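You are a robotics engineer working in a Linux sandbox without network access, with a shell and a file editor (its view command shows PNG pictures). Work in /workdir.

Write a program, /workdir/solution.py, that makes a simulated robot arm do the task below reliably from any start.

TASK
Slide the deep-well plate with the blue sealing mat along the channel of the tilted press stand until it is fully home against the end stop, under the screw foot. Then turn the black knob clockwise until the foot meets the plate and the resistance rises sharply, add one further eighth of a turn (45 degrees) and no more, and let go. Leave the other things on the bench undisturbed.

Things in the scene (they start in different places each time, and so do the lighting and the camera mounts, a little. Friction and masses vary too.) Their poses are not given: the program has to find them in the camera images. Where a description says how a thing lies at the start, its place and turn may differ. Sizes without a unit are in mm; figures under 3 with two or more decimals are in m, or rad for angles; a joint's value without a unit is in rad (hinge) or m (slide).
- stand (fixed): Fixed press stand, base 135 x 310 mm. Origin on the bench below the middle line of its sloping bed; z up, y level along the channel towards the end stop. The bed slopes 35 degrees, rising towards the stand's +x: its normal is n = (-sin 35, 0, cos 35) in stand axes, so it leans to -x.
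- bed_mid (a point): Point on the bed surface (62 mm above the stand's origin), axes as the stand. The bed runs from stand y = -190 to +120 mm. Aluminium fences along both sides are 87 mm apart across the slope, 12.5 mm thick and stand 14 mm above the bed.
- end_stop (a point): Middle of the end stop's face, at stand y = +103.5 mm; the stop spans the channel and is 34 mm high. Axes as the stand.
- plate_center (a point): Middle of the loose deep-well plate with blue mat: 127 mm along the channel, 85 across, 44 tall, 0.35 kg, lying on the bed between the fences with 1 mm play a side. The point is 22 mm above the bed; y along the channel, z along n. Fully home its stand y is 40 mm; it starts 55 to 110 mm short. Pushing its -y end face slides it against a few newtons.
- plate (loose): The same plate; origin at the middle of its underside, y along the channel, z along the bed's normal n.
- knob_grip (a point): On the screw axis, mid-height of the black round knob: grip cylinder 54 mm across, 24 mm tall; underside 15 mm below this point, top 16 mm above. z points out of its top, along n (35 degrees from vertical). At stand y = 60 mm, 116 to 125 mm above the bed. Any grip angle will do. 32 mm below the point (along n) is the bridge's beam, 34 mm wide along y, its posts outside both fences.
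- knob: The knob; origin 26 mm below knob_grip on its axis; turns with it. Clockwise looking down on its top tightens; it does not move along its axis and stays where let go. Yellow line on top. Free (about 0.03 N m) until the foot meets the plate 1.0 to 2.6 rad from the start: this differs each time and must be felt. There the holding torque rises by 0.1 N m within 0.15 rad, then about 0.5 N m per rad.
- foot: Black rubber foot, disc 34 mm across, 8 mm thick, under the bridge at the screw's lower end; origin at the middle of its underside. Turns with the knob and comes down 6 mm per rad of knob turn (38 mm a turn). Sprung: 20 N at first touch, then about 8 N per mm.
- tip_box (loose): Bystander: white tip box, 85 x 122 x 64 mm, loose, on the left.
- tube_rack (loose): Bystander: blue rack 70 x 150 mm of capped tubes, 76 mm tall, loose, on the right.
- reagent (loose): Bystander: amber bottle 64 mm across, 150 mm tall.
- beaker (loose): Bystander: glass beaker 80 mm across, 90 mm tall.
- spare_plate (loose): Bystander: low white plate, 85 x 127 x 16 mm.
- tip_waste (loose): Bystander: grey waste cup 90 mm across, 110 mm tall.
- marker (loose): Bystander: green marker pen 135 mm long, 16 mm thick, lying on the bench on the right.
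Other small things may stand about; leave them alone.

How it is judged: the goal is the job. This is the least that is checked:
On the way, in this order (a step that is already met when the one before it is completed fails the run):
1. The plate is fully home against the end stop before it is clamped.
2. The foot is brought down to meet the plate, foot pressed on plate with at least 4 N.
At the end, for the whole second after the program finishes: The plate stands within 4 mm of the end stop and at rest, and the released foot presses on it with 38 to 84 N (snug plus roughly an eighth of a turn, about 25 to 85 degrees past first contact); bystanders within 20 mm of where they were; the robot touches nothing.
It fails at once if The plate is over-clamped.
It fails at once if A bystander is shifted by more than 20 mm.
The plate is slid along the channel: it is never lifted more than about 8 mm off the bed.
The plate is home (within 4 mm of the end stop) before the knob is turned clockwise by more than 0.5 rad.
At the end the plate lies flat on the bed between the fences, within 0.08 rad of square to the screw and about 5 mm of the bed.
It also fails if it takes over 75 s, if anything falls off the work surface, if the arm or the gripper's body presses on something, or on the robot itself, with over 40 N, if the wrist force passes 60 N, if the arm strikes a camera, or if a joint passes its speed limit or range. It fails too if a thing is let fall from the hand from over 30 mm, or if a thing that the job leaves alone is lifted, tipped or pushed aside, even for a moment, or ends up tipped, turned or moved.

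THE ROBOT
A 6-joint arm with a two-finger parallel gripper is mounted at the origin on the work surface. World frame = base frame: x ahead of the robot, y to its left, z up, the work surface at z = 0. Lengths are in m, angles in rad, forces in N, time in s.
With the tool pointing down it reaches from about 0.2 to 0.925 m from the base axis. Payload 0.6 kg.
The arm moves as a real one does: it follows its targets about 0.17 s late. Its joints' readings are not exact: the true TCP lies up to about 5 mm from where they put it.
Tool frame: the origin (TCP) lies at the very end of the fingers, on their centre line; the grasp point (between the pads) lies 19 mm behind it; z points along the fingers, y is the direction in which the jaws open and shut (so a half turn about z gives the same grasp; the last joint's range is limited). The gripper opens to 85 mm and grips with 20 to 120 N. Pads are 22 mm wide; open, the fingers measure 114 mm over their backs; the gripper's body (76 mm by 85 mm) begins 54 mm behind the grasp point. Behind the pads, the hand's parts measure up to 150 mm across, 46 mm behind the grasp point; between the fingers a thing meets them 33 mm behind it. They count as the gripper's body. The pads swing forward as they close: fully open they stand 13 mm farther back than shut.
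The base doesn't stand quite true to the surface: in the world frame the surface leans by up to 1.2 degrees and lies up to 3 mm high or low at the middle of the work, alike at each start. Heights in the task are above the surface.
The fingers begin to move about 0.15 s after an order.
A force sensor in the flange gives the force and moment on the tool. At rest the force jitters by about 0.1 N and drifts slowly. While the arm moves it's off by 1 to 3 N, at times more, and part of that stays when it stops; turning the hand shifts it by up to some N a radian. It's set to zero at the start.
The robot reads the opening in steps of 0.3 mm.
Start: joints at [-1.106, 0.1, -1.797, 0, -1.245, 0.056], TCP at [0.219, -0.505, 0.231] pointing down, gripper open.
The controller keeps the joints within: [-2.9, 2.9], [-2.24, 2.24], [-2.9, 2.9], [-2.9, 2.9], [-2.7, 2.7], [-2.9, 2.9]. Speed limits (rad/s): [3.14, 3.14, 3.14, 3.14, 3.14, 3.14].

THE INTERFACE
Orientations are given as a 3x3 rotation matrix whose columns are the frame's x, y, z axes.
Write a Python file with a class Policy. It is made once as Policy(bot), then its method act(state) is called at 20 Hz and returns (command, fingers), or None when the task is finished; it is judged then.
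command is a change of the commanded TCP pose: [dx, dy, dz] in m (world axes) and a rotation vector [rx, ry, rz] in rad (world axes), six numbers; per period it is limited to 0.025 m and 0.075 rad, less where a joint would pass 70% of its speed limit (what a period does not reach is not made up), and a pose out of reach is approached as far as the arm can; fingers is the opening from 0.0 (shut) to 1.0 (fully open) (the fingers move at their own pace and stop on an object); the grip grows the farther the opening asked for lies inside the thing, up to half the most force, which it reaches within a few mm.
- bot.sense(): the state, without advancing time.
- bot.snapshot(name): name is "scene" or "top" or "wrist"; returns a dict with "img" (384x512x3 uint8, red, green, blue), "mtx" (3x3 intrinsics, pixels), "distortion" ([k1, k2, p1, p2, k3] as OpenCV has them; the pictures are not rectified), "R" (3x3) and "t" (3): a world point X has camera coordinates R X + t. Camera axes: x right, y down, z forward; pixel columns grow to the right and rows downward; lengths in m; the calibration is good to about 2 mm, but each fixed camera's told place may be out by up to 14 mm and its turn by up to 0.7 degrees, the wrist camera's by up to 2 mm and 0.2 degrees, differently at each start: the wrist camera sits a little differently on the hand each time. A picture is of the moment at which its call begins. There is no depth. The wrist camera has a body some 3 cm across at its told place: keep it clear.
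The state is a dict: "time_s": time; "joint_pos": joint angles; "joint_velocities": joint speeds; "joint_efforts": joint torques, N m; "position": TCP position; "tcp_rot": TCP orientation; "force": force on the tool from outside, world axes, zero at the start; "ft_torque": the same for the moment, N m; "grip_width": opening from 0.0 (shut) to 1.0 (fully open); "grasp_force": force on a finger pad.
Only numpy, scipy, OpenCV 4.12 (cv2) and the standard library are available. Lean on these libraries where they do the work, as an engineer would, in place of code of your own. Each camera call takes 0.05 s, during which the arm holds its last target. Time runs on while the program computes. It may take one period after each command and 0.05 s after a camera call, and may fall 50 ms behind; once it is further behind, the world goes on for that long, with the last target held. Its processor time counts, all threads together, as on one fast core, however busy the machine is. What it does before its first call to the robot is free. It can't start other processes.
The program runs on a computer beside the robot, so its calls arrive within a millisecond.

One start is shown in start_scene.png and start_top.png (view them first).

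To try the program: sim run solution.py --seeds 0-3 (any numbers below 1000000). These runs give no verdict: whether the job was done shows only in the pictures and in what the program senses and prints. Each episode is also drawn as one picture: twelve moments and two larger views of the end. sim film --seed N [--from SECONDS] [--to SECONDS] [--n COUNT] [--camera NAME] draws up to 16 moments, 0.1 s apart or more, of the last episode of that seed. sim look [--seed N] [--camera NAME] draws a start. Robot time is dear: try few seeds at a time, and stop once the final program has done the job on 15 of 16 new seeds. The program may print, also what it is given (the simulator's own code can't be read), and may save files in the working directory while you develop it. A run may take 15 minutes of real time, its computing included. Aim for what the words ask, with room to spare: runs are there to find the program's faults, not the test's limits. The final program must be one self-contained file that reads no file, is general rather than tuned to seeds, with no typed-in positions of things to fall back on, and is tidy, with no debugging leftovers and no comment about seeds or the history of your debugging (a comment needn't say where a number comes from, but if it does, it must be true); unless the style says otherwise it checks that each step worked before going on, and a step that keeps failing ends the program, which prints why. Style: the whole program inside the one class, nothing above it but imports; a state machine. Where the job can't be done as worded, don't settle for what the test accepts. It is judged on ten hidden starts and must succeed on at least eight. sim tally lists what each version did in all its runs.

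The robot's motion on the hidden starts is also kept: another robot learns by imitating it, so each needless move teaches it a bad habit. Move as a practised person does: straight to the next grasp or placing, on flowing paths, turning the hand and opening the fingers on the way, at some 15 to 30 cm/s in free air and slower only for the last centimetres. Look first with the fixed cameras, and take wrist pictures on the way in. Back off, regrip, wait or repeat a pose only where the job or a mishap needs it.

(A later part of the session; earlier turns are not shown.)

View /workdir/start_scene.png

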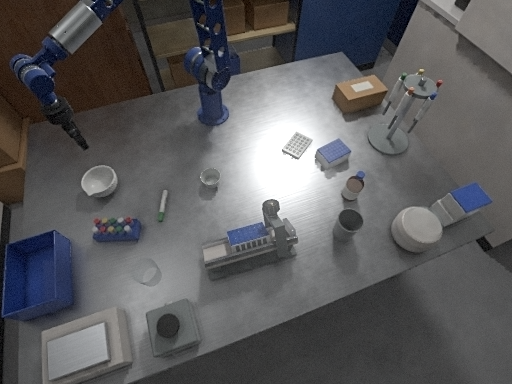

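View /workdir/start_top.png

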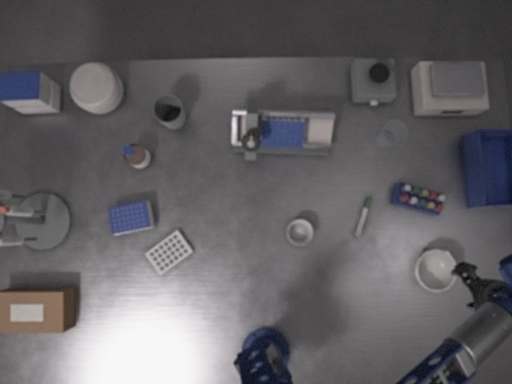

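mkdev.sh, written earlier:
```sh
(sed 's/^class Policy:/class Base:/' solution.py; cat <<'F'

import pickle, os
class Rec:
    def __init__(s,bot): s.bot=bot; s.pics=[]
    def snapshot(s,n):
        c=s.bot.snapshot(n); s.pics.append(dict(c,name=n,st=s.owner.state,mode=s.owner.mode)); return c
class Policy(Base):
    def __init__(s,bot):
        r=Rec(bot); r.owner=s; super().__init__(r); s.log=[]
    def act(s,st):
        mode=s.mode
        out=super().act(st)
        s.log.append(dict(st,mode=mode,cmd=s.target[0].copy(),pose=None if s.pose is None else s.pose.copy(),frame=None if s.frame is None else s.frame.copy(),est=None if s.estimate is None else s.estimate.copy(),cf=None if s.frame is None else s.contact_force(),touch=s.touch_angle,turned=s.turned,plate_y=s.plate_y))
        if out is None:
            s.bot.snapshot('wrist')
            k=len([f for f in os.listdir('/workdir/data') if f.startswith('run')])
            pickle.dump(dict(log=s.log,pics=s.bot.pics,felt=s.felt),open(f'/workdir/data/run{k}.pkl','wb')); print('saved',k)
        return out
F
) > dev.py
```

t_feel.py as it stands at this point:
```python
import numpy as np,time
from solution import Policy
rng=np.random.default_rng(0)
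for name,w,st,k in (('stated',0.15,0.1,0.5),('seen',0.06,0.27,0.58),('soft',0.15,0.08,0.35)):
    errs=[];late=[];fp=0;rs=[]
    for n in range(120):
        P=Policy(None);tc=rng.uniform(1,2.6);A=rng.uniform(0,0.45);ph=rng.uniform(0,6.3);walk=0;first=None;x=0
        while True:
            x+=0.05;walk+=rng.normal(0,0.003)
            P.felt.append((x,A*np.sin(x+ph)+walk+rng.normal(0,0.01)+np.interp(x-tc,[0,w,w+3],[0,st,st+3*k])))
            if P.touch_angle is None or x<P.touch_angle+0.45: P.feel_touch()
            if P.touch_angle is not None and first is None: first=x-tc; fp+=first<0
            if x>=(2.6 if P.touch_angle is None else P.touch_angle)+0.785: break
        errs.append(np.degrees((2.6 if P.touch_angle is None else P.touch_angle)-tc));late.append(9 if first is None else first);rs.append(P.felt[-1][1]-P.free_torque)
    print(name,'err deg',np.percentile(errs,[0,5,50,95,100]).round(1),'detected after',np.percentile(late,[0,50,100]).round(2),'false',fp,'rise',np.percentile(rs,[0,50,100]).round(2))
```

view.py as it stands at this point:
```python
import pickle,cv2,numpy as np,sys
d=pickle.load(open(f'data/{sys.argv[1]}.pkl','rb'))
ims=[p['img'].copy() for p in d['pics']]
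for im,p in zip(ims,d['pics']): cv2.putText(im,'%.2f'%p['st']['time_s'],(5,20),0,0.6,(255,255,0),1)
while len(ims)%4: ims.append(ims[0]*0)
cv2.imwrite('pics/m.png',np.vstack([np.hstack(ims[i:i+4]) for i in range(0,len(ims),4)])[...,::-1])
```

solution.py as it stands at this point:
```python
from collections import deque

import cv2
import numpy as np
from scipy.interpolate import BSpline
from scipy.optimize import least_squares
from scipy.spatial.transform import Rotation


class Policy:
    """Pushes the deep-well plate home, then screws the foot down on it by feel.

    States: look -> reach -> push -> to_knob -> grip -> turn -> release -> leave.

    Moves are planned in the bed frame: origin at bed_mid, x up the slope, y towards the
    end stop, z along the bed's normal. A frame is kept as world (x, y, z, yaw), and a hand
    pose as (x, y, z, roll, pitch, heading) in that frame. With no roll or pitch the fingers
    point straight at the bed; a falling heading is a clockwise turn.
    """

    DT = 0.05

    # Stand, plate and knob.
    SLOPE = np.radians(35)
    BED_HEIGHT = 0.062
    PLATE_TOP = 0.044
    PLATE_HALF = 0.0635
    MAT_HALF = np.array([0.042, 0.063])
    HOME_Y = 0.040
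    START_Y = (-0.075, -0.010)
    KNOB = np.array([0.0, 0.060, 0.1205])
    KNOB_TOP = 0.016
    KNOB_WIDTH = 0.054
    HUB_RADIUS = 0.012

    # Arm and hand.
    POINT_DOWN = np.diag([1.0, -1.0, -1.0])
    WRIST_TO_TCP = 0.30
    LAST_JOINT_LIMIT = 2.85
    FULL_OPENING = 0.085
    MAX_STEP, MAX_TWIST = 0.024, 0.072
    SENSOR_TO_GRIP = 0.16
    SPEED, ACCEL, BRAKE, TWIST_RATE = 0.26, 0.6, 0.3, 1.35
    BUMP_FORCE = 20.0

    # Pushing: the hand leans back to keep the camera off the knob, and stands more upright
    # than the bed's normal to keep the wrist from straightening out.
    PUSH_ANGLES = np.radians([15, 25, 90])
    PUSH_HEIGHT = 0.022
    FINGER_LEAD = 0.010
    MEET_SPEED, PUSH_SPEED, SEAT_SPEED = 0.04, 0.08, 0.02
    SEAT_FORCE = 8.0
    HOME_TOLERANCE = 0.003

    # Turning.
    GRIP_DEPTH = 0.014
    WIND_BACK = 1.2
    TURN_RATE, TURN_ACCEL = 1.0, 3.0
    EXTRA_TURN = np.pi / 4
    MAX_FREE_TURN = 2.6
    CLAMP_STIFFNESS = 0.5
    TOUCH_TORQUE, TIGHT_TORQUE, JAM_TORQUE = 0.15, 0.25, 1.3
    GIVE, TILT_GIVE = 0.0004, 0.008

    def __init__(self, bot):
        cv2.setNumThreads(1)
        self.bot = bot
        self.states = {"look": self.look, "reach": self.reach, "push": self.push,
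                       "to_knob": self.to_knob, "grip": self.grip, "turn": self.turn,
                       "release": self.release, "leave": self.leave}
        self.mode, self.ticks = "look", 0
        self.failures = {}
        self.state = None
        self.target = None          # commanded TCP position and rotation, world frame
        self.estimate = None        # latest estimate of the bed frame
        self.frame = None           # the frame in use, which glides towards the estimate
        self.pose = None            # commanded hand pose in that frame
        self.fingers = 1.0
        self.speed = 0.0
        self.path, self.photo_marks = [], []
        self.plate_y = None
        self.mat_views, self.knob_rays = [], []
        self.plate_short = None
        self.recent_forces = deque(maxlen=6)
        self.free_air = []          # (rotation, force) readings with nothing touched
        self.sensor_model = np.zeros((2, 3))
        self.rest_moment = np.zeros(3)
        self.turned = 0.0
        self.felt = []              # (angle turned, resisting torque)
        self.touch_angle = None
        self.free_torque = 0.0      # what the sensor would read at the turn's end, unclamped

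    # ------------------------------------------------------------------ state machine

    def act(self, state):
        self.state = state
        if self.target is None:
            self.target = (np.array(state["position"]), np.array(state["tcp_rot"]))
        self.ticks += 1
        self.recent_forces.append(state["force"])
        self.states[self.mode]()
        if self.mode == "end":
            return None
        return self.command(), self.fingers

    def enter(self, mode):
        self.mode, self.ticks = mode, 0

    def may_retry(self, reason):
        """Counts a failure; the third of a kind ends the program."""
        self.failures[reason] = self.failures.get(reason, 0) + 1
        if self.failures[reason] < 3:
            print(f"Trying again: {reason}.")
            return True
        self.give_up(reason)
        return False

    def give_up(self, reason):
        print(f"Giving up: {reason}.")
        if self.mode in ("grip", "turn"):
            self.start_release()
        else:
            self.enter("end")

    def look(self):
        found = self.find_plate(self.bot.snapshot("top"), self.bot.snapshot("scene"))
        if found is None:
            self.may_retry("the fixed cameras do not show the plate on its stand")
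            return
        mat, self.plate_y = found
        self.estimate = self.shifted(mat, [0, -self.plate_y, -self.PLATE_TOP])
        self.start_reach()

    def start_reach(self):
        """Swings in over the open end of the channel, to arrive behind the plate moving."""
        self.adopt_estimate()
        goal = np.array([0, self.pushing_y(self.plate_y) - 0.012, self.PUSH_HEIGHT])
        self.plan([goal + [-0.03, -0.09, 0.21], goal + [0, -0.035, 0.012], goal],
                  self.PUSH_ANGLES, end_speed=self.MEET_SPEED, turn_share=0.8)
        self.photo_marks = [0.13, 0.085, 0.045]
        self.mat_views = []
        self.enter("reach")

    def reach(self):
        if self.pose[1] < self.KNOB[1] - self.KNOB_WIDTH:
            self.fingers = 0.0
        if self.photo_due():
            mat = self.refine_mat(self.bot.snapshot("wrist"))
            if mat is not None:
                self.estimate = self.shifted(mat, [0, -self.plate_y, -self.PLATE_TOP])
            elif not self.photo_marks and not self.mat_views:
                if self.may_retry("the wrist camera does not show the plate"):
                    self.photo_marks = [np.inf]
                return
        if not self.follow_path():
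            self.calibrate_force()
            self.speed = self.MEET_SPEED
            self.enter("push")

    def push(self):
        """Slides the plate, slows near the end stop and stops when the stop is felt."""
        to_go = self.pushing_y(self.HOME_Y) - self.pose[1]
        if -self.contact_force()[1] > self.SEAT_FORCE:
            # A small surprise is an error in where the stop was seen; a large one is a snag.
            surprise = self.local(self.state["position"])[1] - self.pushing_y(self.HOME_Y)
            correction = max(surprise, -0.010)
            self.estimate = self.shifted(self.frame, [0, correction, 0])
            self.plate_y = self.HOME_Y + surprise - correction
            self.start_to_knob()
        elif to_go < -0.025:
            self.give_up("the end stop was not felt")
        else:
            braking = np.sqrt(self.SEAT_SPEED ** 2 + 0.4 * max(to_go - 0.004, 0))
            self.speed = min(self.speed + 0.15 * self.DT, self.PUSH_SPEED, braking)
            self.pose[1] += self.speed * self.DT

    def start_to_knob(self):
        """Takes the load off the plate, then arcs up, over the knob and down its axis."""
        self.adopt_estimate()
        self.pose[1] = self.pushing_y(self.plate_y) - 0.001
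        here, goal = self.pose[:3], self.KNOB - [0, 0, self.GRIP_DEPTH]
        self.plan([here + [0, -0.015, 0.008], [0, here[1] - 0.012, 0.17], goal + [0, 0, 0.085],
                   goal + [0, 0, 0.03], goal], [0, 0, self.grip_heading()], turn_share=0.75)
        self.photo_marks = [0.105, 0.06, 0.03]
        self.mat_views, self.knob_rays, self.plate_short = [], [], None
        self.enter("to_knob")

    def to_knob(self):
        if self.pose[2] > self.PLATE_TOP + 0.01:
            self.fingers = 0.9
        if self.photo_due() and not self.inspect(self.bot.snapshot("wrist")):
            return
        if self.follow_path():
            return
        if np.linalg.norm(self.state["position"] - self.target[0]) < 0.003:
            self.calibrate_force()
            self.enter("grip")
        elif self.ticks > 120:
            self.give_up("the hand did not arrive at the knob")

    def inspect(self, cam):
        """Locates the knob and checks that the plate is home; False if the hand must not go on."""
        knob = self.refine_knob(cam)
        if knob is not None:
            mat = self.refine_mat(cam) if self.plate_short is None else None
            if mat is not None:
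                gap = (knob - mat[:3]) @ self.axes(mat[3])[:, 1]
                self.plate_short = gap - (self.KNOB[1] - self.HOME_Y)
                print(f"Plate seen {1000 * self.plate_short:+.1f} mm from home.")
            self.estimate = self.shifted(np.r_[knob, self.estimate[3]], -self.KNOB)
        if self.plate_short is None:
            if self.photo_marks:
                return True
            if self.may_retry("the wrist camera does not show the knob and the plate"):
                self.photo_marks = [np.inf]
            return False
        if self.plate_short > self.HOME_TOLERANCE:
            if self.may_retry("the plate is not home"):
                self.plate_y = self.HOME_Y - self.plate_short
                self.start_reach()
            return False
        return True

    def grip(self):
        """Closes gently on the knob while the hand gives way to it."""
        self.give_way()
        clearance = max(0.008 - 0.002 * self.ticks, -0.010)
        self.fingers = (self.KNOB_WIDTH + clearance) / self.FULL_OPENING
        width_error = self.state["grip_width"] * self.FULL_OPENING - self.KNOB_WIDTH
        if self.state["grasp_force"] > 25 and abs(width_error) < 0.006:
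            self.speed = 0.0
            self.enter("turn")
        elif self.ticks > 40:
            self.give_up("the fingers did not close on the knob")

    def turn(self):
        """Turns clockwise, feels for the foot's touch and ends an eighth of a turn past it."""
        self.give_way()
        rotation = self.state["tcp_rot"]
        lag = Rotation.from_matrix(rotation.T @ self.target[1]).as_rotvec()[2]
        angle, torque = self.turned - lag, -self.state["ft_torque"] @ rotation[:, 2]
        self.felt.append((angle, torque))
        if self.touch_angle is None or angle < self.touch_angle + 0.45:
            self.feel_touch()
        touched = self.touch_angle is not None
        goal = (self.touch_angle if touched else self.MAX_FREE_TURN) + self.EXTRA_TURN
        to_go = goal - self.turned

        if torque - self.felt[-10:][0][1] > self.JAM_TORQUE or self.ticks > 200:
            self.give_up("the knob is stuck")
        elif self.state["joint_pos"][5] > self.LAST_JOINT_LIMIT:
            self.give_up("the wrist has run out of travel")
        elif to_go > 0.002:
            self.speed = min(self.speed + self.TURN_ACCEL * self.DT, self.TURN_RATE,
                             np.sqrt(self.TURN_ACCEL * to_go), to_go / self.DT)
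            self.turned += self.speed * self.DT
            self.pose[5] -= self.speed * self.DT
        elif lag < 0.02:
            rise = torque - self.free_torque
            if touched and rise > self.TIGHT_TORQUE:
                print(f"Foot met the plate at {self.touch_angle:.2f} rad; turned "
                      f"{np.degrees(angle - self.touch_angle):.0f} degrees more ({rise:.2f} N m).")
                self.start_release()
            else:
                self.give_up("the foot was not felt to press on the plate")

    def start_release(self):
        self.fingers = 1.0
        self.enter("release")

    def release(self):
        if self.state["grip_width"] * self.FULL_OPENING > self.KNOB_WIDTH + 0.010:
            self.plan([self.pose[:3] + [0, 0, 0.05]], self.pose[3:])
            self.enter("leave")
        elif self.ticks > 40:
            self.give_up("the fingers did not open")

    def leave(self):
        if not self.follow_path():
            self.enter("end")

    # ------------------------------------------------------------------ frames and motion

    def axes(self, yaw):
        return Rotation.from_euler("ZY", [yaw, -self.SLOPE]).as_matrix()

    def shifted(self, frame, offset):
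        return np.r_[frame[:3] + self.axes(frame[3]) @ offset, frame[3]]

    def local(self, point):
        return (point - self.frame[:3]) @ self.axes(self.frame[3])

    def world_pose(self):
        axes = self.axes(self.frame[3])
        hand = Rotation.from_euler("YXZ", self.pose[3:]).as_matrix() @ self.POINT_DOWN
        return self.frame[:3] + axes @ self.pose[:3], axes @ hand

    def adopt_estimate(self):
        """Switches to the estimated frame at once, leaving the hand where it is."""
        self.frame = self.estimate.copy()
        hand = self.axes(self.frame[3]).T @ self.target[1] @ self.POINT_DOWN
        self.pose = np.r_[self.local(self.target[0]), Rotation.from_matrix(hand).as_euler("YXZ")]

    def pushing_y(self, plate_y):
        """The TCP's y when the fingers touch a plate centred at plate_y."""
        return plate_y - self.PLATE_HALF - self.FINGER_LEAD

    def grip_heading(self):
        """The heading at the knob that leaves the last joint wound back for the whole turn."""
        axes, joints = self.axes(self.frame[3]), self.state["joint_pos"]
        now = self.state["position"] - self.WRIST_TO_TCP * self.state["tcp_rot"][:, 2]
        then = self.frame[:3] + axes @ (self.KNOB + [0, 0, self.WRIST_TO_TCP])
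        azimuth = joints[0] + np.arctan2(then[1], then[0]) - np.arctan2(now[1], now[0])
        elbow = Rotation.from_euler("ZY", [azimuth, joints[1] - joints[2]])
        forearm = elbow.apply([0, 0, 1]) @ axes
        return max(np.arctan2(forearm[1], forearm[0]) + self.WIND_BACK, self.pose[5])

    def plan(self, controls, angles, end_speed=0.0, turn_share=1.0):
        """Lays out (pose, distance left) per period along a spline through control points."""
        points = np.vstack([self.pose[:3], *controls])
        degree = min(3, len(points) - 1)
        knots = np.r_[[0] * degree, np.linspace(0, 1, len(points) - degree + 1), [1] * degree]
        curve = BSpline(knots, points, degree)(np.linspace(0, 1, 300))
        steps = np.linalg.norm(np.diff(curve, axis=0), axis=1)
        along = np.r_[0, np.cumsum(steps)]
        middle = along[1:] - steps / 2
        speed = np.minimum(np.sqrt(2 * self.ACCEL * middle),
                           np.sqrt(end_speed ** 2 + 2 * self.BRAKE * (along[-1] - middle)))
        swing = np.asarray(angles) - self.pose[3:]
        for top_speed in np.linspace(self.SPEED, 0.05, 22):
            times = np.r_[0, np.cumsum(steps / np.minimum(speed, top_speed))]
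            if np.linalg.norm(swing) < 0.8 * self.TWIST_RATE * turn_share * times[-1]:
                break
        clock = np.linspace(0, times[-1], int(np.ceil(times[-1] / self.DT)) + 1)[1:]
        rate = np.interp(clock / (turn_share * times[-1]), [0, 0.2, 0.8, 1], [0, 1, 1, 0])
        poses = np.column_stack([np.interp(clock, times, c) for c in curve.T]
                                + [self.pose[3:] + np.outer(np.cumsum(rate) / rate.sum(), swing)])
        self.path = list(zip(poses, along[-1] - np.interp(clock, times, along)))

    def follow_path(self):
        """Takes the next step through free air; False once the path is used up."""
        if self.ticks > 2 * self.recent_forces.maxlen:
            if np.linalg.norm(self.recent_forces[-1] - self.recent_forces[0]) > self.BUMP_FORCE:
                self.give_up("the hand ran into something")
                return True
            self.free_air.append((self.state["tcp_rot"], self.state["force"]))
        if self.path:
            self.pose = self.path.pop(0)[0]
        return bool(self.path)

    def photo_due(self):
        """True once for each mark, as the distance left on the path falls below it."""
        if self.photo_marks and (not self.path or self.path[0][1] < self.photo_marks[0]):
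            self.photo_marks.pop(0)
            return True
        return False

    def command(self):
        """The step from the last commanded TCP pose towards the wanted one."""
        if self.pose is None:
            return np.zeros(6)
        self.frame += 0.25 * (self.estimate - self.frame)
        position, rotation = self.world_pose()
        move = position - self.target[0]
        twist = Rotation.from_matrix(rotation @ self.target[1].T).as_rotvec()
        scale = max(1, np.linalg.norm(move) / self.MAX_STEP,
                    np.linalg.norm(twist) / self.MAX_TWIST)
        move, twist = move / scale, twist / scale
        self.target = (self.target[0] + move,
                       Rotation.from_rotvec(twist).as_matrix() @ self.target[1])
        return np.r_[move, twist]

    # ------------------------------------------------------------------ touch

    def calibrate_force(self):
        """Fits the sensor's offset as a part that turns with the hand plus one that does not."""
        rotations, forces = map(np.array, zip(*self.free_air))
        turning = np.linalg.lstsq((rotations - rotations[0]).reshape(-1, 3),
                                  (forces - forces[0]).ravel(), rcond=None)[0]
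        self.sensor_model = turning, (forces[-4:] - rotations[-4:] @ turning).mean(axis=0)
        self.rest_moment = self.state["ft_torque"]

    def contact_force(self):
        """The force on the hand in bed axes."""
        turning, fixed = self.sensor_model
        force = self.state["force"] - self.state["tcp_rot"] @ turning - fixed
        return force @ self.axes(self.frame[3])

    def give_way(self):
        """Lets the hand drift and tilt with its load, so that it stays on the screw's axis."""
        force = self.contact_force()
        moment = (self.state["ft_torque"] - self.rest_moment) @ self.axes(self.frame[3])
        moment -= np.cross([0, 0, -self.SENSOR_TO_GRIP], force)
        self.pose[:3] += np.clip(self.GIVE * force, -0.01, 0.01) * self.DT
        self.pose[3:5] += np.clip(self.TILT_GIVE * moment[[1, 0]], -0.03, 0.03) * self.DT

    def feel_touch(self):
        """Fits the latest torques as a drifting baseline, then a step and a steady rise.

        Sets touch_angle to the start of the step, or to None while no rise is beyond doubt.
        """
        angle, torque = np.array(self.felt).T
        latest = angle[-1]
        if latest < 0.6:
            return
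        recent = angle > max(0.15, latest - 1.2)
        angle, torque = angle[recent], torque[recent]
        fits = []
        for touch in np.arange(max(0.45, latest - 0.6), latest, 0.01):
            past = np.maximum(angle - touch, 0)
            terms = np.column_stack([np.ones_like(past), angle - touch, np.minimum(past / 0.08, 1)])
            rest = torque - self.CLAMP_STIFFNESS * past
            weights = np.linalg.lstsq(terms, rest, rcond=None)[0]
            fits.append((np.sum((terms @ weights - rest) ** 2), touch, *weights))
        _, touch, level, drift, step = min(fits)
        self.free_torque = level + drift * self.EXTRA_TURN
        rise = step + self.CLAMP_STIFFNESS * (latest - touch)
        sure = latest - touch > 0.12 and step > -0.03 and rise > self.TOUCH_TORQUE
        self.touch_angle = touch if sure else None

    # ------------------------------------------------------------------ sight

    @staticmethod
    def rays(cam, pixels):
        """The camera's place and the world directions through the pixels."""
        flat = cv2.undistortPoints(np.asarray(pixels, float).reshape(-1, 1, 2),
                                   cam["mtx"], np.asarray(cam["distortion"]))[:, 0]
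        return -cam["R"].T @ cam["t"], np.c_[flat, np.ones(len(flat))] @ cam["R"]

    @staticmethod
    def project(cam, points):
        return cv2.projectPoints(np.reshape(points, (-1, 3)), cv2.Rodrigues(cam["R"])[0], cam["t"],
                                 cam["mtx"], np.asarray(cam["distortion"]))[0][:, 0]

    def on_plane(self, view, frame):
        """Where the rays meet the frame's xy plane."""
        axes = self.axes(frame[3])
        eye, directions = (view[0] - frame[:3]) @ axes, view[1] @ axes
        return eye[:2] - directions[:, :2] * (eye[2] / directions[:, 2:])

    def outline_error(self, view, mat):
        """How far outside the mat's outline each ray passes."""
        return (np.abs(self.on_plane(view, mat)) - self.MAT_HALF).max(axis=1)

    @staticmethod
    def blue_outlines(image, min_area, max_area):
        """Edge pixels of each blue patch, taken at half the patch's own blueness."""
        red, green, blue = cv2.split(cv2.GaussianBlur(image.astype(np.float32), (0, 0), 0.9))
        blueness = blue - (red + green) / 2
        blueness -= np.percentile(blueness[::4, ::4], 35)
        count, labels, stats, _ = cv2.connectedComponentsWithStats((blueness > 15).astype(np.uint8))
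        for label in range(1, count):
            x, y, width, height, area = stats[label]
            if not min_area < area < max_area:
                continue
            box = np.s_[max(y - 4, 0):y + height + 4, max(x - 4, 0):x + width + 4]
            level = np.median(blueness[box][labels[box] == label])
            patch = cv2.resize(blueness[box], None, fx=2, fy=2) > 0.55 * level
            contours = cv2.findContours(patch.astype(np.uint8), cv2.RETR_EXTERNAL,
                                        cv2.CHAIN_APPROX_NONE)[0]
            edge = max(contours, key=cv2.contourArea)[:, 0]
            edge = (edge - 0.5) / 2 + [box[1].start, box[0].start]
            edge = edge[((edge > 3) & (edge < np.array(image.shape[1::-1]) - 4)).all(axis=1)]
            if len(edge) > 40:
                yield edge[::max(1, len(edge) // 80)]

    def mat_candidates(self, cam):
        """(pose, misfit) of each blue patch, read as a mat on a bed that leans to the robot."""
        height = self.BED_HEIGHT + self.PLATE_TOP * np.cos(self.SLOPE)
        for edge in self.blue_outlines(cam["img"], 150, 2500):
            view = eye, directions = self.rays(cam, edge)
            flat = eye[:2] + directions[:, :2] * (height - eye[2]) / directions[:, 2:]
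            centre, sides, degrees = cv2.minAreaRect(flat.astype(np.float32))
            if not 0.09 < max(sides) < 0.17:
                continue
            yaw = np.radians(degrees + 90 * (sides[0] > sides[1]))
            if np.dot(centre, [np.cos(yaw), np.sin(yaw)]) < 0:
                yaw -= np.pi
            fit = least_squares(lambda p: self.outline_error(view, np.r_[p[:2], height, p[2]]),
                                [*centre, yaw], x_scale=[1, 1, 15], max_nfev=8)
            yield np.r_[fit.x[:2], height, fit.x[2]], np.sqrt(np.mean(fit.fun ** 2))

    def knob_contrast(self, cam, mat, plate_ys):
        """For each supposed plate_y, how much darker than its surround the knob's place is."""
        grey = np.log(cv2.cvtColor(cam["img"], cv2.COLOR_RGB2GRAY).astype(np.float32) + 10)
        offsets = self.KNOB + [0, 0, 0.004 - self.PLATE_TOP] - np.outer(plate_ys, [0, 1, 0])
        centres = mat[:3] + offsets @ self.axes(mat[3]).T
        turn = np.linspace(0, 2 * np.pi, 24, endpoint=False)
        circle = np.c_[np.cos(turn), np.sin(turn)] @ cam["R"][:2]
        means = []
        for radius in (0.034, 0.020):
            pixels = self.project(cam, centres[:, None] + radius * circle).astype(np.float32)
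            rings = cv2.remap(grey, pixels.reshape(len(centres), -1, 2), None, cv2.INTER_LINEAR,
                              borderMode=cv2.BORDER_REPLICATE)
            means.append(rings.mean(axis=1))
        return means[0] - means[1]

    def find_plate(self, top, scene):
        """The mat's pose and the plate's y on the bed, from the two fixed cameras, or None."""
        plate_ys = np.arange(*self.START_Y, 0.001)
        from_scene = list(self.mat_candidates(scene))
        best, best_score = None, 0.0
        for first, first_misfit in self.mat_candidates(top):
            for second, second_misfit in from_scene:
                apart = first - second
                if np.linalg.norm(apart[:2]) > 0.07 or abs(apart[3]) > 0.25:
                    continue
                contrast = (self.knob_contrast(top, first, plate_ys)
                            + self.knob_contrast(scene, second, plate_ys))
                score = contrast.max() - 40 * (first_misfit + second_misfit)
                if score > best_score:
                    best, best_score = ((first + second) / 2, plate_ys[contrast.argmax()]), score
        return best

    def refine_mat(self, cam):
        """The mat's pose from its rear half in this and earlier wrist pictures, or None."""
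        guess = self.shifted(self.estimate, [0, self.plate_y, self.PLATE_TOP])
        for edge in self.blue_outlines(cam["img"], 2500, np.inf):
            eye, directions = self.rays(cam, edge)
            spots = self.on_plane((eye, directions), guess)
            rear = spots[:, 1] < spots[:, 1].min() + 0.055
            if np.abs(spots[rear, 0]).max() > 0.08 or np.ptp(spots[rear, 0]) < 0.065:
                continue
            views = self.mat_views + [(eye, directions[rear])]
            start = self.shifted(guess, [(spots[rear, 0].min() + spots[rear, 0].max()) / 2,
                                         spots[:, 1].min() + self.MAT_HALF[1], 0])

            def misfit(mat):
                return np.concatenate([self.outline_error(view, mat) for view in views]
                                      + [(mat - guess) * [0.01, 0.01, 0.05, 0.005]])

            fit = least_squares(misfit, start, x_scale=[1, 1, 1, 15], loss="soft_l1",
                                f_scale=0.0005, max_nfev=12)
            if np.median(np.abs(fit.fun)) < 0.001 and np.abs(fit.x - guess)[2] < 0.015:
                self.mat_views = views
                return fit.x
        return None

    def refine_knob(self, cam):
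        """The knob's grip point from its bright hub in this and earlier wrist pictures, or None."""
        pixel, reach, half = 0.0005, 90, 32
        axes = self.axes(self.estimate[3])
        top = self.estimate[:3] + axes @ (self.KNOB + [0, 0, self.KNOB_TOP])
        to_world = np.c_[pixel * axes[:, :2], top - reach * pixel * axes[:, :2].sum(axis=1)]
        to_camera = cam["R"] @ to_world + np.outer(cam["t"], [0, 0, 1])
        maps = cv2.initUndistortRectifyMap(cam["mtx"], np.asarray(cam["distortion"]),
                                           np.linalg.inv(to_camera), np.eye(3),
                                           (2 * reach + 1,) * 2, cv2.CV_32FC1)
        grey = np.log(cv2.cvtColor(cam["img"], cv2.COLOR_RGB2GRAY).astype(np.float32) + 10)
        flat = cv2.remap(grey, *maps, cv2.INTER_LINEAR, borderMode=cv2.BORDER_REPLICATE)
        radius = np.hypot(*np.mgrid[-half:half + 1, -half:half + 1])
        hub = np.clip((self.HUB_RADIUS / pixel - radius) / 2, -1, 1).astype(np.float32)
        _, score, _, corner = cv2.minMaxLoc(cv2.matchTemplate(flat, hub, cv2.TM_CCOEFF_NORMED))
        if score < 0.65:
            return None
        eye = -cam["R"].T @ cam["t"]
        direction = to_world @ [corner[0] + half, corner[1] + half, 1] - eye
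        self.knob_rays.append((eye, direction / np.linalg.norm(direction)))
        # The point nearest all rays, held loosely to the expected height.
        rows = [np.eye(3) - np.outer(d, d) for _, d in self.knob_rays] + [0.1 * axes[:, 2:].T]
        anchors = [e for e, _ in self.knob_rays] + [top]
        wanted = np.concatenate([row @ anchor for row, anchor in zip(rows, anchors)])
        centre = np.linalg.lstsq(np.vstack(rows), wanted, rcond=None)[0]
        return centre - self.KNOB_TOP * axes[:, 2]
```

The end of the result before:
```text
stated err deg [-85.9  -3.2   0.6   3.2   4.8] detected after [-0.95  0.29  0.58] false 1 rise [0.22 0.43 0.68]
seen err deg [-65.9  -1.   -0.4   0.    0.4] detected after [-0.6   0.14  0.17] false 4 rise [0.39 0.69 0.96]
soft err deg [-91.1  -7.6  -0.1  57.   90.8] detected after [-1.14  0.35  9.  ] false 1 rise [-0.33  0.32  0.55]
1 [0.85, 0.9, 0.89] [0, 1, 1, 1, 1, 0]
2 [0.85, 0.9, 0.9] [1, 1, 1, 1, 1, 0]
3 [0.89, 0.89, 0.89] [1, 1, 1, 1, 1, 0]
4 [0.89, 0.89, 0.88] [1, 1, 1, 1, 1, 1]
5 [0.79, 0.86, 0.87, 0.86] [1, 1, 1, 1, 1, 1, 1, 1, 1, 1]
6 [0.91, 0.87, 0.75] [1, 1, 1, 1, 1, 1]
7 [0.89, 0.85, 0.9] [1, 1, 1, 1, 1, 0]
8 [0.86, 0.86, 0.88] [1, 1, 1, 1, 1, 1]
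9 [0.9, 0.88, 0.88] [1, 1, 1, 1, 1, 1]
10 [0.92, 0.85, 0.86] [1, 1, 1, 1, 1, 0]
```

```bash
cd /workdir; python3 - <<'E'
s=open('solution.py').read()
def rep(a,b):
    global s
    assert a in s,a
    s=s.replace(a,b)
def between(a,b,new):
    global s
    i=s.index(a); j=s.index(b,i); s=s[:i]+new+s[j:]
between("    def feel_touch(self):","    # ------------------------------------------------------------------ sight",'''    def fit_torque(self, angle, torque, touch):
        """(misfit, clamping torque now) if the foot met the plate at the angle touch.

        The sensor's offset swings with the turn as a sine; the clamp adds a step, then a ramp.
        """
        past = np.maximum(angle - touch, 0)
        terms = np.column_stack([np.ones_like(angle), np.sin(angle), np.cos(angle),
                                 np.minimum(past / 0.08, 1), past]) / self.TORQUE_NOISE
        usual, spread = np.array([[0, 0, 0, 0.1, self.CLAMP_STIFFNESS], [10, 0.3, 0.3, 0.15, 0.1]])
        rows = np.vstack([terms, np.diag(1 / spread)])
        wanted = np.r_[torque / self.TORQUE_NOISE, usual / spread]
        weights = np.linalg.lstsq(rows, wanted, rcond=None)[0]
        clamping = self.TORQUE_NOISE * terms[-1, 3:] @ weights[3:]
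        return np.sum((rows @ weights - wanted) ** 2), clamping

    def feel_touch(self):
        """Sets touch_angle to where the resistance rose, or to None while that is in doubt."""
        angle, torque = np.array(self.felt).T
        latest = angle[-1]
        if latest < 0.6:
            return
        earliest = latest - 0.5 if self.touch_angle is None else self.touch_angle - 0.1
        recent = angle > max(0.15, earliest - 0.9)
        angle, torque = angle[recent], torque[recent]
        misfit, self.clamping, touch = min((*self.fit_torque(angle, torque, touch), touch)
                                           for touch in np.arange(max(earliest, 0.5), latest, 0.01))
        untouched = self.fit_torque(angle, torque, latest)[0]
        sure = untouched > misfit + 25 and self.clamping > self.TOUCH_TORQUE and latest > touch + 0.1
        self.touch_angle = touch if sure else None

''')
rep("    TOUCH_TORQUE, TIGHT","    TORQUE_NOISE = 0.012\n    TOUCH_TORQUE, TIGHT")
rep("        self.free_torque = 0.0      # what the sensor would read at the turn's end, unclamped\n","        self.clamping = 0.0         # the part of the torque that comes from the foot\n")
rep("angle < self.touch_angle + 0.45:","self.turned < self.touch_angle + self.EXTRA_TURN - 0.01:")
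between("            rise = torque - self.free_torque","                self.start_release()",'''            if touched and self.clamping > self.TIGHT_TORQUE:
                extra = np.degrees(angle - self.touch_angle)
                print(f"Foot met the plate at {self.touch_angle:.2f} rad; "
                      f"turned {extra:.0f} degrees more, against {self.clamping:.2f} N m.")
''')
rep("0.15, 0.25, 1.3","0.15, 0.2, 1.3")
open('solution.py','w').write(s)
t=open('t_feel.py').read()
t=t.replace("x<P.touch_angle+0.45","x<P.touch_angle+0.66").replace("P.felt[-1][1]-P.free_torque","P.clamping").replace("range(120)","range(200)")
t+='''
import pickle
for k in range(1,11):
    f=pickle.load(open(f'data/run{k}.pkl','rb'))['felt'];P=Policy(None);h=[];t=time.time()
    for v in f:
        P.felt.append(v)
        if P.touch_angle is None or v[0]<P.touch_angle+0.66: P.feel_touch()
        if P.touch_angle is not None: h.append(P.touch_angle)
    print(k,np.round(h[:14],2),round(P.clamping,2),'%.3f'%((time.time()-t)/len(f)))
'''
open('t_feel.py','w').write(t)
E
awk 'length>100{print FILENAME": "FNR}' solution.py; OMP_NUM_THREADS=1 python3 t_feel.py
```

```text
solution.py: 425
stated err deg [-9.2 -5.4  0.5  2.6  4.1] detected after [0.19 0.27 0.4 ] false 0 rise [0.21 0.35 0.42]
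seen err deg [-1.4 -1.  -0.5 -0.1  0.1] detected after [0.09 0.12 0.15] false 0 rise [0.51 0.59 0.67]
soft err deg [-13.2  -8.4   0.4  38.8  88.4] detected after [0.21 0.35 9.  ] false 0 rise [-0.03  0.28  0.36]
1 [1.88 1.88 1.88 1.88 1.88 1.88 1.88 1.88 1.88 1.88 1.88 1.88 1.88 1.88] 0.6 0.008
2 [1.89 1.89 1.89 1.89 1.89 1.89 1.89 1.89 1.89 1.89 1.89 1.89 1.89 1.89] 0.63 0.008
3 [2.22 2.22 2.22 2.22 2.22 2.22 2.22 2.22 2.22 2.22 2.22 2.22 2.22 2.22] 0.57 0.008
4 [1.25 1.25 1.25 1.25 1.25 1.25 1.25 1.25 1.25 1.25 1.25 1.25 1.25 1.25] 0.62 0.007
5 [1.69 1.69 1.69 1.69 1.69 1.69 1.69 1.69 1.69 1.69 1.69 1.69 1.69 1.69] 0.6 0.007
6 [2.18 2.18 2.18 2.18 2.18 2.18 2.18 2.18 2.18 2.18 2.18 2.18 2.18 2.18] 0.59 0.009
7 [] 0.28 0.008
8 [0.99 0.99 0.99 0.99 0.99 0.99 0.99 0.99 0.99 0.99 0.99 0.99 0.99 0.99] 0.6 0.006
9 [] 0.27 0.006
10 [1.63 1.63 1.63 1.63 1.63 1.63 1.63 1.63 1.63 1.63 1.63 1.63 1.63 1.63] 0.6 0.007
```

```bash
cd /workdir; python3 - <<'E'
s=open('solution.py').read()
a="""        sure = untouched > misfit + 25 and self.clamping > self.TOUCH_TORQUE and latest > touch + 0.1
"""
assert a in s
s=s.replace(a,"""        sure = (untouched > misfit + 25 and self.clamping > self.TOUCH_TORQUE
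                and latest > touch + 0.1)
""")
open('solution.py','w').write(s)
E
bash mkdev.sh; sim run dev.py --seeds 5-6; python3 an.py 11 12; sed -n 1,440p solution.py
```

```text
seed 5: ran (13.3 s)
  peaks (forces smoothed over 0.04 s; joint_speed as a share of its limit): {'wrist_N': 24.85, 'joint_speed': 0.53}
  printed:
    Plate seen +0.1 mm from home.
    Foot met the plate at 1.59 rad; turned 44 degrees more, against 0.70 N m.
    saved 11
seed 6: ran (13.5 s)
  peaks (forces smoothed over 0.04 s; joint_speed as a share of its limit): {'wrist_N': 25.5, 'joint_speed': 0.5}
  printed:
    Plate seen -0.6 mm from home.
    Foot met the plate at 1.98 rad; turned 44 degrees more, against 0.70 N m.
    saved 12
seed 5 drawn, picture: /workdir/pics/film_25_5.png
seed 6 drawn, picture: /workdir/pics/film_25_6.png
2 run
run 11 look@0.0 reach@0.1 push@3.5 to_knob@5.6 grip@7.7 turn@8.1 release@11.1 leave@11.3 end 11.9 gaps [0.15, 0.1, 0.1, 0.1, 0.1, 0.1, 0.1]
  push: slide 1.5  stop at -32.8 (exp -33.5) fixed-cam err [-8.2 -6.6  1.6] -0.003 peak 14.7 minFz -1.3
  knob corr [3.  1.5 0. ] [2.2 0.7 1.9] [1.7 0.3 3.2]
  grip peak 22.7 turn maxF [3.  3.5 6.5] maxM 2.1 drift [-1.6 -2.6  1.3] [1.  0.8] q6 -1.22..1.07 min -2.35 grip 63
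  hand turned 2.373, knob line turned 2.331, touch 1.588 -> past 42.6 deg
  torque 0.00 0.05 0.10 0.13 0.17 0.21 0.26 | -0.14:0.30 -0.09:0.30 -0.04:0.32 +0.01:0.34 +0.06:0.60 +0.11:0.65 +0.16:0.70 | end 1.11
run 12 look@0.0 reach@0.1 push@3.5 to_knob@5.4 grip@7.5 turn@7.9 release@11.2 leave@11.5 end 12.2 gaps [0.15, 0.1, 0.1, 0.1, 0.1, 0.1, 0.1]
  push: slide 1.7  stop at -26.6 (exp -33.5) fixed-cam err [-8.6  2.4 -1.8] 0.006 peak 12.1 minFz -1.3
  knob corr [ 3.5 -1.5 -0. ] [ 3.2 -1.9  1. ] [ 2.9 -2.   1.7]
  grip peak 23.1 turn maxF [5.2 4.5 8. ] maxM 2.5 drift [-4.7  0.2  0.8] [0.4 1.5] q6 -1.25..1.44 min -2.45 grip 64
  hand turned 2.762, knob line turned 2.720, touch 1.977 -> past 42.6 deg
  torque 0.00 0.06 0.07 0.07 0.11 0.14 0.20 0.23 0.26 | -0.13:0.33 -0.08:0.33 -0.03:0.35 +0.02:0.37 +0.07:0.65 +0.12:0.68 +0.17:0.71 | end 1.17
from collections import deque

import cv2
import numpy as np
from scipy.interpolate import BSpline
from scipy.optimize import least_squares
from scipy.spatial.transform import Rotation


class Policy:
    """Pushes the deep-well plate home, then screws the foot down on it by feel.

    States: look -> reach -> push -> to_knob -> grip -> turn -> release -> leave.

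    Moves are planned in the bed frame: origin at bed_mid, x up the slope, y towards the
    end stop, z along the bed's normal. A frame is kept as world (x, y, z, yaw), and a hand
    pose as (x, y, z, roll, pitch, heading) in that frame. With no roll or pitch the fingers
    point straight at the bed; a falling heading is a clockwise turn.
    """

    DT = 0.05

    # Stand, plate and knob.
    SLOPE = np.radians(35)
    BED_HEIGHT = 0.062
    PLATE_TOP = 0.044
    PLATE_HALF = 0.0635
    MAT_HALF = np.array([0.042, 0.063])
    HOME_Y = 0.040
    START_Y = (-0.075, -0.010)
    KNOB = np.array([0.0, 0.060, 0.1205])
    KNOB_TOP = 0.016
    KNOB_WIDTH = 0.054
    HUB_RADIUS = 0.012

    # Arm and hand.
    POINT_DOWN = np.diag([1.0, -1.0, -1.0])
    WRIST_TO_TCP = 0.30
    LAST_JOINT_LIMIT = 2.85
    FULL_OPENING = 0.085
    MAX_STEP, MAX_TWIST = 0.024, 0.072
    SENSOR_TO_GRIP = 0.16
    SPEED, ACCEL, BRAKE, TWIST_RATE = 0.26, 0.6, 0.3, 1.35
    BUMP_FORCE = 20.0

    # Pushing: the hand leans back to keep the camera off the knob, and stands more upright
    # than the bed's normal to keep the wrist from straightening out.
    PUSH_ANGLES = np.radians([15, 25, 90])
    PUSH_HEIGHT = 0.022
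    FINGER_LEAD = 0.010
    MEET_SPEED, PUSH_SPEED, SEAT_SPEED = 0.04, 0.08, 0.02
    SEAT_FORCE = 8.0
    HOME_TOLERANCE = 0.003

    # Turning.
    GRIP_DEPTH = 0.014
    WIND_BACK = 1.2
    TURN_RATE, TURN_ACCEL = 1.0, 3.0
    EXTRA_TURN = np.pi / 4
    MAX_FREE_TURN = 2.6
    CLAMP_STIFFNESS = 0.5
    TORQUE_NOISE = 0.012
    TOUCH_TORQUE, TIGHT_TORQUE, JAM_TORQUE = 0.15, 0.2, 1.3
    GIVE, TILT_GIVE = 0.0004, 0.008

    def __init__(self, bot):
        cv2.setNumThreads(1)
        self.bot = bot
        self.states = {"look": self.look, "reach": self.reach, "push": self.push,
                       "to_knob": self.to_knob, "grip": self.grip, "turn": self.turn,
                       "release": self.release, "leave": self.leave}
        self.mode, self.ticks = "look", 0
        self.failures = {}
        self.state = None
        self.target = None          # commanded TCP position and rotation, world frame
        self.estimate = None        # latest estimate of the bed frame
        self.frame = None           # the frame in use, which glides towards the estimate
        self.pose = None            # commanded hand pose in that frame
        self.fingers = 1.0
        self.speed = 0.0
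        self.path, self.photo_marks = [], []
        self.plate_y = None
        self.mat_views, self.knob_rays = [], []
        self.plate_short = None
        self.recent_forces = deque(maxlen=6)
        self.free_air = []          # (rotation, force) readings with nothing touched
        self.sensor_model = np.zeros((2, 3))
        self.rest_moment = np.zeros(3)
        self.turned = 0.0
        self.felt = []              # (angle turned, resisting torque)
        self.touch_angle = None
        self.clamping = 0.0         # the part of the torque that comes from the foot

    # ------------------------------------------------------------------ state machine

    def act(self, state):
        self.state = state
        if self.target is None:
            self.target = (np.array(state["position"]), np.array(state["tcp_rot"]))
        self.ticks += 1
        self.recent_forces.append(state["force"])
        self.states[self.mode]()
        if self.mode == "end":
            return None
        return self.command(), self.fingers

    def enter(self, mode):
        self.mode, self.ticks = mode, 0

    def may_retry(self, reason):
        """Counts a failure; the third of a kind ends the program."""
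        self.failures[reason] = self.failures.get(reason, 0) + 1
        if self.failures[reason] < 3:
            print(f"Trying again: {reason}.")
            return True
        self.give_up(reason)
        return False

    def give_up(self, reason):
        print(f"Giving up: {reason}.")
        if self.mode in ("grip", "turn"):
            self.start_release()
        else:
            self.enter("end")

    def look(self):
        found = self.find_plate(self.bot.snapshot("top"), self.bot.snapshot("scene"))
        if found is None:
            self.may_retry("the fixed cameras do not show the plate on its stand")
            return
        mat, self.plate_y = found
        self.estimate = self.shifted(mat, [0, -self.plate_y, -self.PLATE_TOP])
        self.start_reach()

    def start_reach(self):
        """Swings in over the open end of the channel, to arrive behind the plate moving."""
        self.adopt_estimate()
        goal = np.array([0, self.pushing_y(self.plate_y) - 0.012, self.PUSH_HEIGHT])
        self.plan([goal + [-0.03, -0.09, 0.21], goal + [0, -0.035, 0.012], goal],
                  self.PUSH_ANGLES, end_speed=self.MEET_SPEED, turn_share=0.8)
        self.photo_marks = [0.13, 0.085, 0.045]
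        self.mat_views = []
        self.enter("reach")

    def reach(self):
        if self.pose[1] < self.KNOB[1] - self.KNOB_WIDTH:
            self.fingers = 0.0
        if self.photo_due():
            mat = self.refine_mat(self.bot.snapshot("wrist"))
            if mat is not None:
                self.estimate = self.shifted(mat, [0, -self.plate_y, -self.PLATE_TOP])
            elif not self.photo_marks and not self.mat_views:
                if self.may_retry("the wrist camera does not show the plate"):
                    self.photo_marks = [np.inf]
                return
        if not self.follow_path():
            self.calibrate_force()
            self.speed = self.MEET_SPEED
            self.enter("push")

    def push(self):
        """Slides the plate, slows near the end stop and stops when the stop is felt."""
        to_go = self.pushing_y(self.HOME_Y) - self.pose[1]
        if -self.contact_force()[1] > self.SEAT_FORCE:
            # A small surprise is an error in where the stop was seen; a large one is a snag.
            surprise = self.local(self.state["position"])[1] - self.pushing_y(self.HOME_Y)
            correction = max(surprise, -0.010)
            self.estimate = self.shifted(self.frame, [0, correction, 0])
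            self.plate_y = self.HOME_Y + surprise - correction
            self.start_to_knob()
        elif to_go < -0.025:
            self.give_up("the end stop was not felt")
        else:
            braking = np.sqrt(self.SEAT_SPEED ** 2 + 0.4 * max(to_go - 0.004, 0))
            self.speed = min(self.speed + 0.15 * self.DT, self.PUSH_SPEED, braking)
            self.pose[1] += self.speed * self.DT

    def start_to_knob(self):
        """Takes the load off the plate, then arcs up, over the knob and down its axis."""
        self.adopt_estimate()
        self.pose[1] = self.pushing_y(self.plate_y) - 0.001
        here, goal = self.pose[:3], self.KNOB - [0, 0, self.GRIP_DEPTH]
        self.plan([here + [0, -0.015, 0.008], [0, here[1] - 0.012, 0.17], goal + [0, 0, 0.085],
                   goal + [0, 0, 0.03], goal], [0, 0, self.grip_heading()], turn_share=0.75)
        self.photo_marks = [0.105, 0.06, 0.03]
        self.mat_views, self.knob_rays, self.plate_short = [], [], None
        self.enter("to_knob")

    def to_knob(self):
        if self.pose[2] > self.PLATE_TOP + 0.01:
            self.fingers = 0.9
        if self.photo_due() and not self.inspect(self.bot.snapshot("wrist")):
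            return
        if self.follow_path():
            return
        if np.linalg.norm(self.state["position"] - self.target[0]) < 0.003:
            self.calibrate_force()
            self.enter("grip")
        elif self.ticks > 120:
            self.give_up("the hand did not arrive at the knob")

    def inspect(self, cam):
        """Locates the knob and checks that the plate is home; False if the hand must not go on."""
        knob = self.refine_knob(cam)
        if knob is not None:
            mat = self.refine_mat(cam) if self.plate_short is None else None
            if mat is not None:
                gap = (knob - mat[:3]) @ self.axes(mat[3])[:, 1]
                self.plate_short = gap - (self.KNOB[1] - self.HOME_Y)
                print(f"Plate seen {1000 * self.plate_short:+.1f} mm from home.")
            self.estimate = self.shifted(np.r_[knob, self.estimate[3]], -self.KNOB)
        if self.plate_short is None:
            if self.photo_marks:
                return True
            if self.may_retry("the wrist camera does not show the knob and the plate"):
                self.photo_marks = [np.inf]
            return False
        if self.plate_short > self.HOME_TOLERANCE:
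            if self.may_retry("the plate is not home"):
                self.plate_y = self.HOME_Y - self.plate_short
                self.start_reach()
            return False
        return True

    def grip(self):
        """Closes gently on the knob while the hand gives way to it."""
        self.give_way()
        clearance = max(0.008 - 0.002 * self.ticks, -0.010)
        self.fingers = (self.KNOB_WIDTH + clearance) / self.FULL_OPENING
        width_error = self.state["grip_width"] * self.FULL_OPENING - self.KNOB_WIDTH
        if self.state["grasp_force"] > 25 and abs(width_error) < 0.006:
            self.speed = 0.0
            self.enter("turn")
        elif self.ticks > 40:
            self.give_up("the fingers did not close on the knob")

    def turn(self):
        """Turns clockwise, feels for the foot's touch and ends an eighth of a turn past it."""
        self.give_way()
        rotation = self.state["tcp_rot"]
        lag = Rotation.from_matrix(rotation.T @ self.target[1]).as_rotvec()[2]
        angle, torque = self.turned - lag, -self.state["ft_torque"] @ rotation[:, 2]
        self.felt.append((angle, torque))
        if self.touch_angle is None or self.turned < self.touch_angle + self.EXTRA_TURN - 0.01:
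            self.feel_touch()
        touched = self.touch_angle is not None
        goal = (self.touch_angle if touched else self.MAX_FREE_TURN) + self.EXTRA_TURN
        to_go = goal - self.turned

        if torque - self.felt[-10:][0][1] > self.JAM_TORQUE or self.ticks > 200:
            self.give_up("the knob is stuck")
        elif self.state["joint_pos"][5] > self.LAST_JOINT_LIMIT:
            self.give_up("the wrist has run out of travel")
        elif to_go > 0.002:
            self.speed = min(self.speed + self.TURN_ACCEL * self.DT, self.TURN_RATE,
                             np.sqrt(self.TURN_ACCEL * to_go), to_go / self.DT)
            self.turned += self.speed * self.DT
            self.pose[5] -= self.speed * self.DT
        elif lag < 0.02:
            if touched and self.clamping > self.TIGHT_TORQUE:
                extra = np.degrees(angle - self.touch_angle)
                print(f"Foot met the plate at {self.touch_angle:.2f} rad; "
                      f"turned {extra:.0f} degrees more, against {self.clamping:.2f} N m.")
                self.start_release()
            else:
                self.give_up("the foot was not felt to press on the plate")

    def start_release(self):
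        self.fingers = 1.0
        self.enter("release")

    def release(self):
        if self.state["grip_width"] * self.FULL_OPENING > self.KNOB_WIDTH + 0.010:
            self.plan([self.pose[:3] + [0, 0, 0.05]], self.pose[3:])
            self.enter("leave")
        elif self.ticks > 40:
            self.give_up("the fingers did not open")

    def leave(self):
        if not self.follow_path():
            self.enter("end")

    # ------------------------------------------------------------------ frames and motion

    def axes(self, yaw):
        return Rotation.from_euler("ZY", [yaw, -self.SLOPE]).as_matrix()

    def shifted(self, frame, offset):
        return np.r_[frame[:3] + self.axes(frame[3]) @ offset, frame[3]]

    def local(self, point):
        return (point - self.frame[:3]) @ self.axes(self.frame[3])

    def world_pose(self):
        axes = self.axes(self.frame[3])
        hand = Rotation.from_euler("YXZ", self.pose[3:]).as_matrix() @ self.POINT_DOWN
        return self.frame[:3] + axes @ self.pose[:3], axes @ hand

    def adopt_estimate(self):
        """Switches to the estimated frame at once, leaving the hand where it is."""
        self.frame = self.estimate.copy()
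        hand = self.axes(self.frame[3]).T @ self.target[1] @ self.POINT_DOWN
        self.pose = np.r_[self.local(self.target[0]), Rotation.from_matrix(hand).as_euler("YXZ")]

    def pushing_y(self, plate_y):
        """The TCP's y when the fingers touch a plate centred at plate_y."""
        return plate_y - self.PLATE_HALF - self.FINGER_LEAD

    def grip_heading(self):
        """The heading at the knob that leaves the last joint wound back for the whole turn."""
        axes, joints = self.axes(self.frame[3]), self.state["joint_pos"]
        now = self.state["position"] - self.WRIST_TO_TCP * self.state["tcp_rot"][:, 2]
        then = self.frame[:3] + axes @ (self.KNOB + [0, 0, self.WRIST_TO_TCP])
        azimuth = joints[0] + np.arctan2(then[1], then[0]) - np.arctan2(now[1], now[0])
        elbow = Rotation.from_euler("ZY", [azimuth, joints[1] - joints[2]])
        forearm = elbow.apply([0, 0, 1]) @ axes
        return max(np.arctan2(forearm[1], forearm[0]) + self.WIND_BACK, self.pose[5])

    def plan(self, controls, angles, end_speed=0.0, turn_share=1.0):
        """Lays out (pose, distance left) per period along a spline through control points."""
        points = np.vstack([self.pose[:3], *controls])
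        degree = min(3, len(points) - 1)
        knots = np.r_[[0] * degree, np.linspace(0, 1, len(points) - degree + 1), [1] * degree]
        curve = BSpline(knots, points, degree)(np.linspace(0, 1, 300))
        steps = np.linalg.norm(np.diff(curve, axis=0), axis=1)
        along = np.r_[0, np.cumsum(steps)]
        middle = along[1:] - steps / 2
        speed = np.minimum(np.sqrt(2 * self.ACCEL * middle),
                           np.sqrt(end_speed ** 2 + 2 * self.BRAKE * (along[-1] - middle)))
        swing = np.asarray(angles) - self.pose[3:]
        for top_speed in np.linspace(self.SPEED, 0.05, 22):
            times = np.r_[0, np.cumsum(steps / np.minimum(speed, top_speed))]
            if np.linalg.norm(swing) < 0.8 * self.TWIST_RATE * turn_share * times[-1]:
                break
        clock = np.linspace(0, times[-1], int(np.ceil(times[-1] / self.DT)) + 1)[1:]
        rate = np.interp(clock / (turn_share * times[-1]), [0, 0.2, 0.8, 1], [0, 1, 1, 0])
        poses = np.column_stack([np.interp(clock, times, c) for c in curve.T]
                                + [self.pose[3:] + np.outer(np.cumsum(rate) / rate.sum(), swing)])
        self.path = list(zip(poses, along[-1] - np.interp(clock, times, along)))

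    def follow_path(self):
        """Takes the next step through free air; False once the path is used up."""
        if self.ticks > 2 * self.recent_forces.maxlen:
            if np.linalg.norm(self.recent_forces[-1] - self.recent_forces[0]) > self.BUMP_FORCE:
                self.give_up("the hand ran into something")
                return True
            self.free_air.append((self.state["tcp_rot"], self.state["force"]))
        if self.path:
            self.pose = self.path.pop(0)[0]
        return bool(self.path)

    def photo_due(self):
        """True once for each mark, as the distance left on the path falls below it."""
        if self.photo_marks and (not self.path or self.path[0][1] < self.photo_marks[0]):
            self.photo_marks.pop(0)
            return True
        return False

    def command(self):
        """The step from the last commanded TCP pose towards the wanted one."""
        if self.pose is None:
            return np.zeros(6)
        self.frame += 0.25 * (self.estimate - self.frame)
        position, rotation = self.world_pose()
        move = position - self.target[0]
        twist = Rotation.from_matrix(rotation @ self.target[1].T).as_rotvec()
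        scale = max(1, np.linalg.norm(move) / self.MAX_STEP,
                    np.linalg.norm(twist) / self.MAX_TWIST)
        move, twist = move / scale, twist / scale
        self.target = (self.target[0] + move,
                       Rotation.from_rotvec(twist).as_matrix() @ self.target[1])
        return np.r_[move, twist]

    # ------------------------------------------------------------------ touch

    def calibrate_force(self):
        """Fits the sensor's offset as a part that turns with the hand plus one that does not."""
        rotations, forces = map(np.array, zip(*self.free_air))
        turning = np.linalg.lstsq((rotations - rotations[0]).reshape(-1, 3),
                                  (forces - forces[0]).ravel(), rcond=None)[0]
        self.sensor_model = turning, (forces[-4:] - rotations[-4:] @ turning).mean(axis=0)
        self.rest_moment = self.state["ft_torque"]

    def contact_force(self):
        """The force on the hand in bed axes."""
        turning, fixed = self.sensor_model
        force = self.state["force"] - self.state["tcp_rot"] @ turning - fixed
        return force @ self.axes(self.frame[3])

    def give_way(self):
        """Lets the hand drift and tilt with its load, so that it stays on the screw's axis."""
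        force = self.contact_force()
        moment = (self.state["ft_torque"] - self.rest_moment) @ self.axes(self.frame[3])
        moment -= np.cross([0, 0, -self.SENSOR_TO_GRIP], force)
        self.pose[:3] += np.clip(self.GIVE * force, -0.01, 0.01) * self.DT
        self.pose[3:5] += np.clip(self.TILT_GIVE * moment[[1, 0]], -0.03, 0.03) * self.DT

    def fit_torque(self, angle, torque, touch):
        """(misfit, clamping torque now) if the foot met the plate at the angle touch.

        The sensor's offset swings with the turn as a sine; the clamp adds a step, then a ramp.
        """
        past = np.maximum(angle - touch, 0)
        terms = np.column_stack([np.ones_like(angle), np.sin(angle), np.cos(angle),
                                 np.minimum(past / 0.08, 1), past]) / self.TORQUE_NOISE
        usual, spread = np.array([[0, 0, 0, 0.1, self.CLAMP_STIFFNESS], [10, 0.3, 0.3, 0.15, 0.1]])
        rows = np.vstack([terms, np.diag(1 / spread)])
        wanted = np.r_[torque / self.TORQUE_NOISE, usual / spread]
        weights = np.linalg.lstsq(rows, wanted, rcond=None)[0]
        clamping = self.TORQUE_NOISE * terms[-1, 3:] @ weights[3:]
        return np.sum((rows @ weights - wanted) ** 2), clamping

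    def feel_touch(self):
        """Sets touch_angle to where the resistance rose, or to None while that is in doubt."""
        angle, torque = np.array(self.felt).T
        latest = angle[-1]
        if latest < 0.6:
            return
        earliest = latest - 0.5 if self.touch_angle is None else self.touch_angle - 0.1
        recent = angle > max(0.15, earliest - 0.9)
        angle, torque = angle[recent], torque[recent]
        misfit, self.clamping, touch = min((*self.fit_torque(angle, torque, touch), touch)
                                           for touch in np.arange(max(earliest, 0.5), latest, 0.01))
        untouched = self.fit_torque(angle, torque, latest)[0]
        sure = (untouched > misfit + 25 and self.clamping > self.TOUCH_TORQUE
                and latest > touch + 0.1)
        self.touch_angle = touch if sure else None

    # ------------------------------------------------------------------ sight

    @staticmethod
    def rays(cam, pixels):
        """The camera's place and the world directions through the pixels."""
        flat = cv2.undistortPoints(np.asarray(pixels, float).reshape(-1, 1, 2),
                                   cam["mtx"], np.asarray(cam["distortion"]))[:, 0]
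        return -cam["R"].T @ cam["t"], np.c_[flat, np.ones(len(flat))] @ cam["R"]

    @staticmethod
    def project(cam, points):
        return cv2.projectPoints(np.reshape(points, (-1, 3)), cv2.Rodrigues(cam["R"])[0], cam["t"],
```

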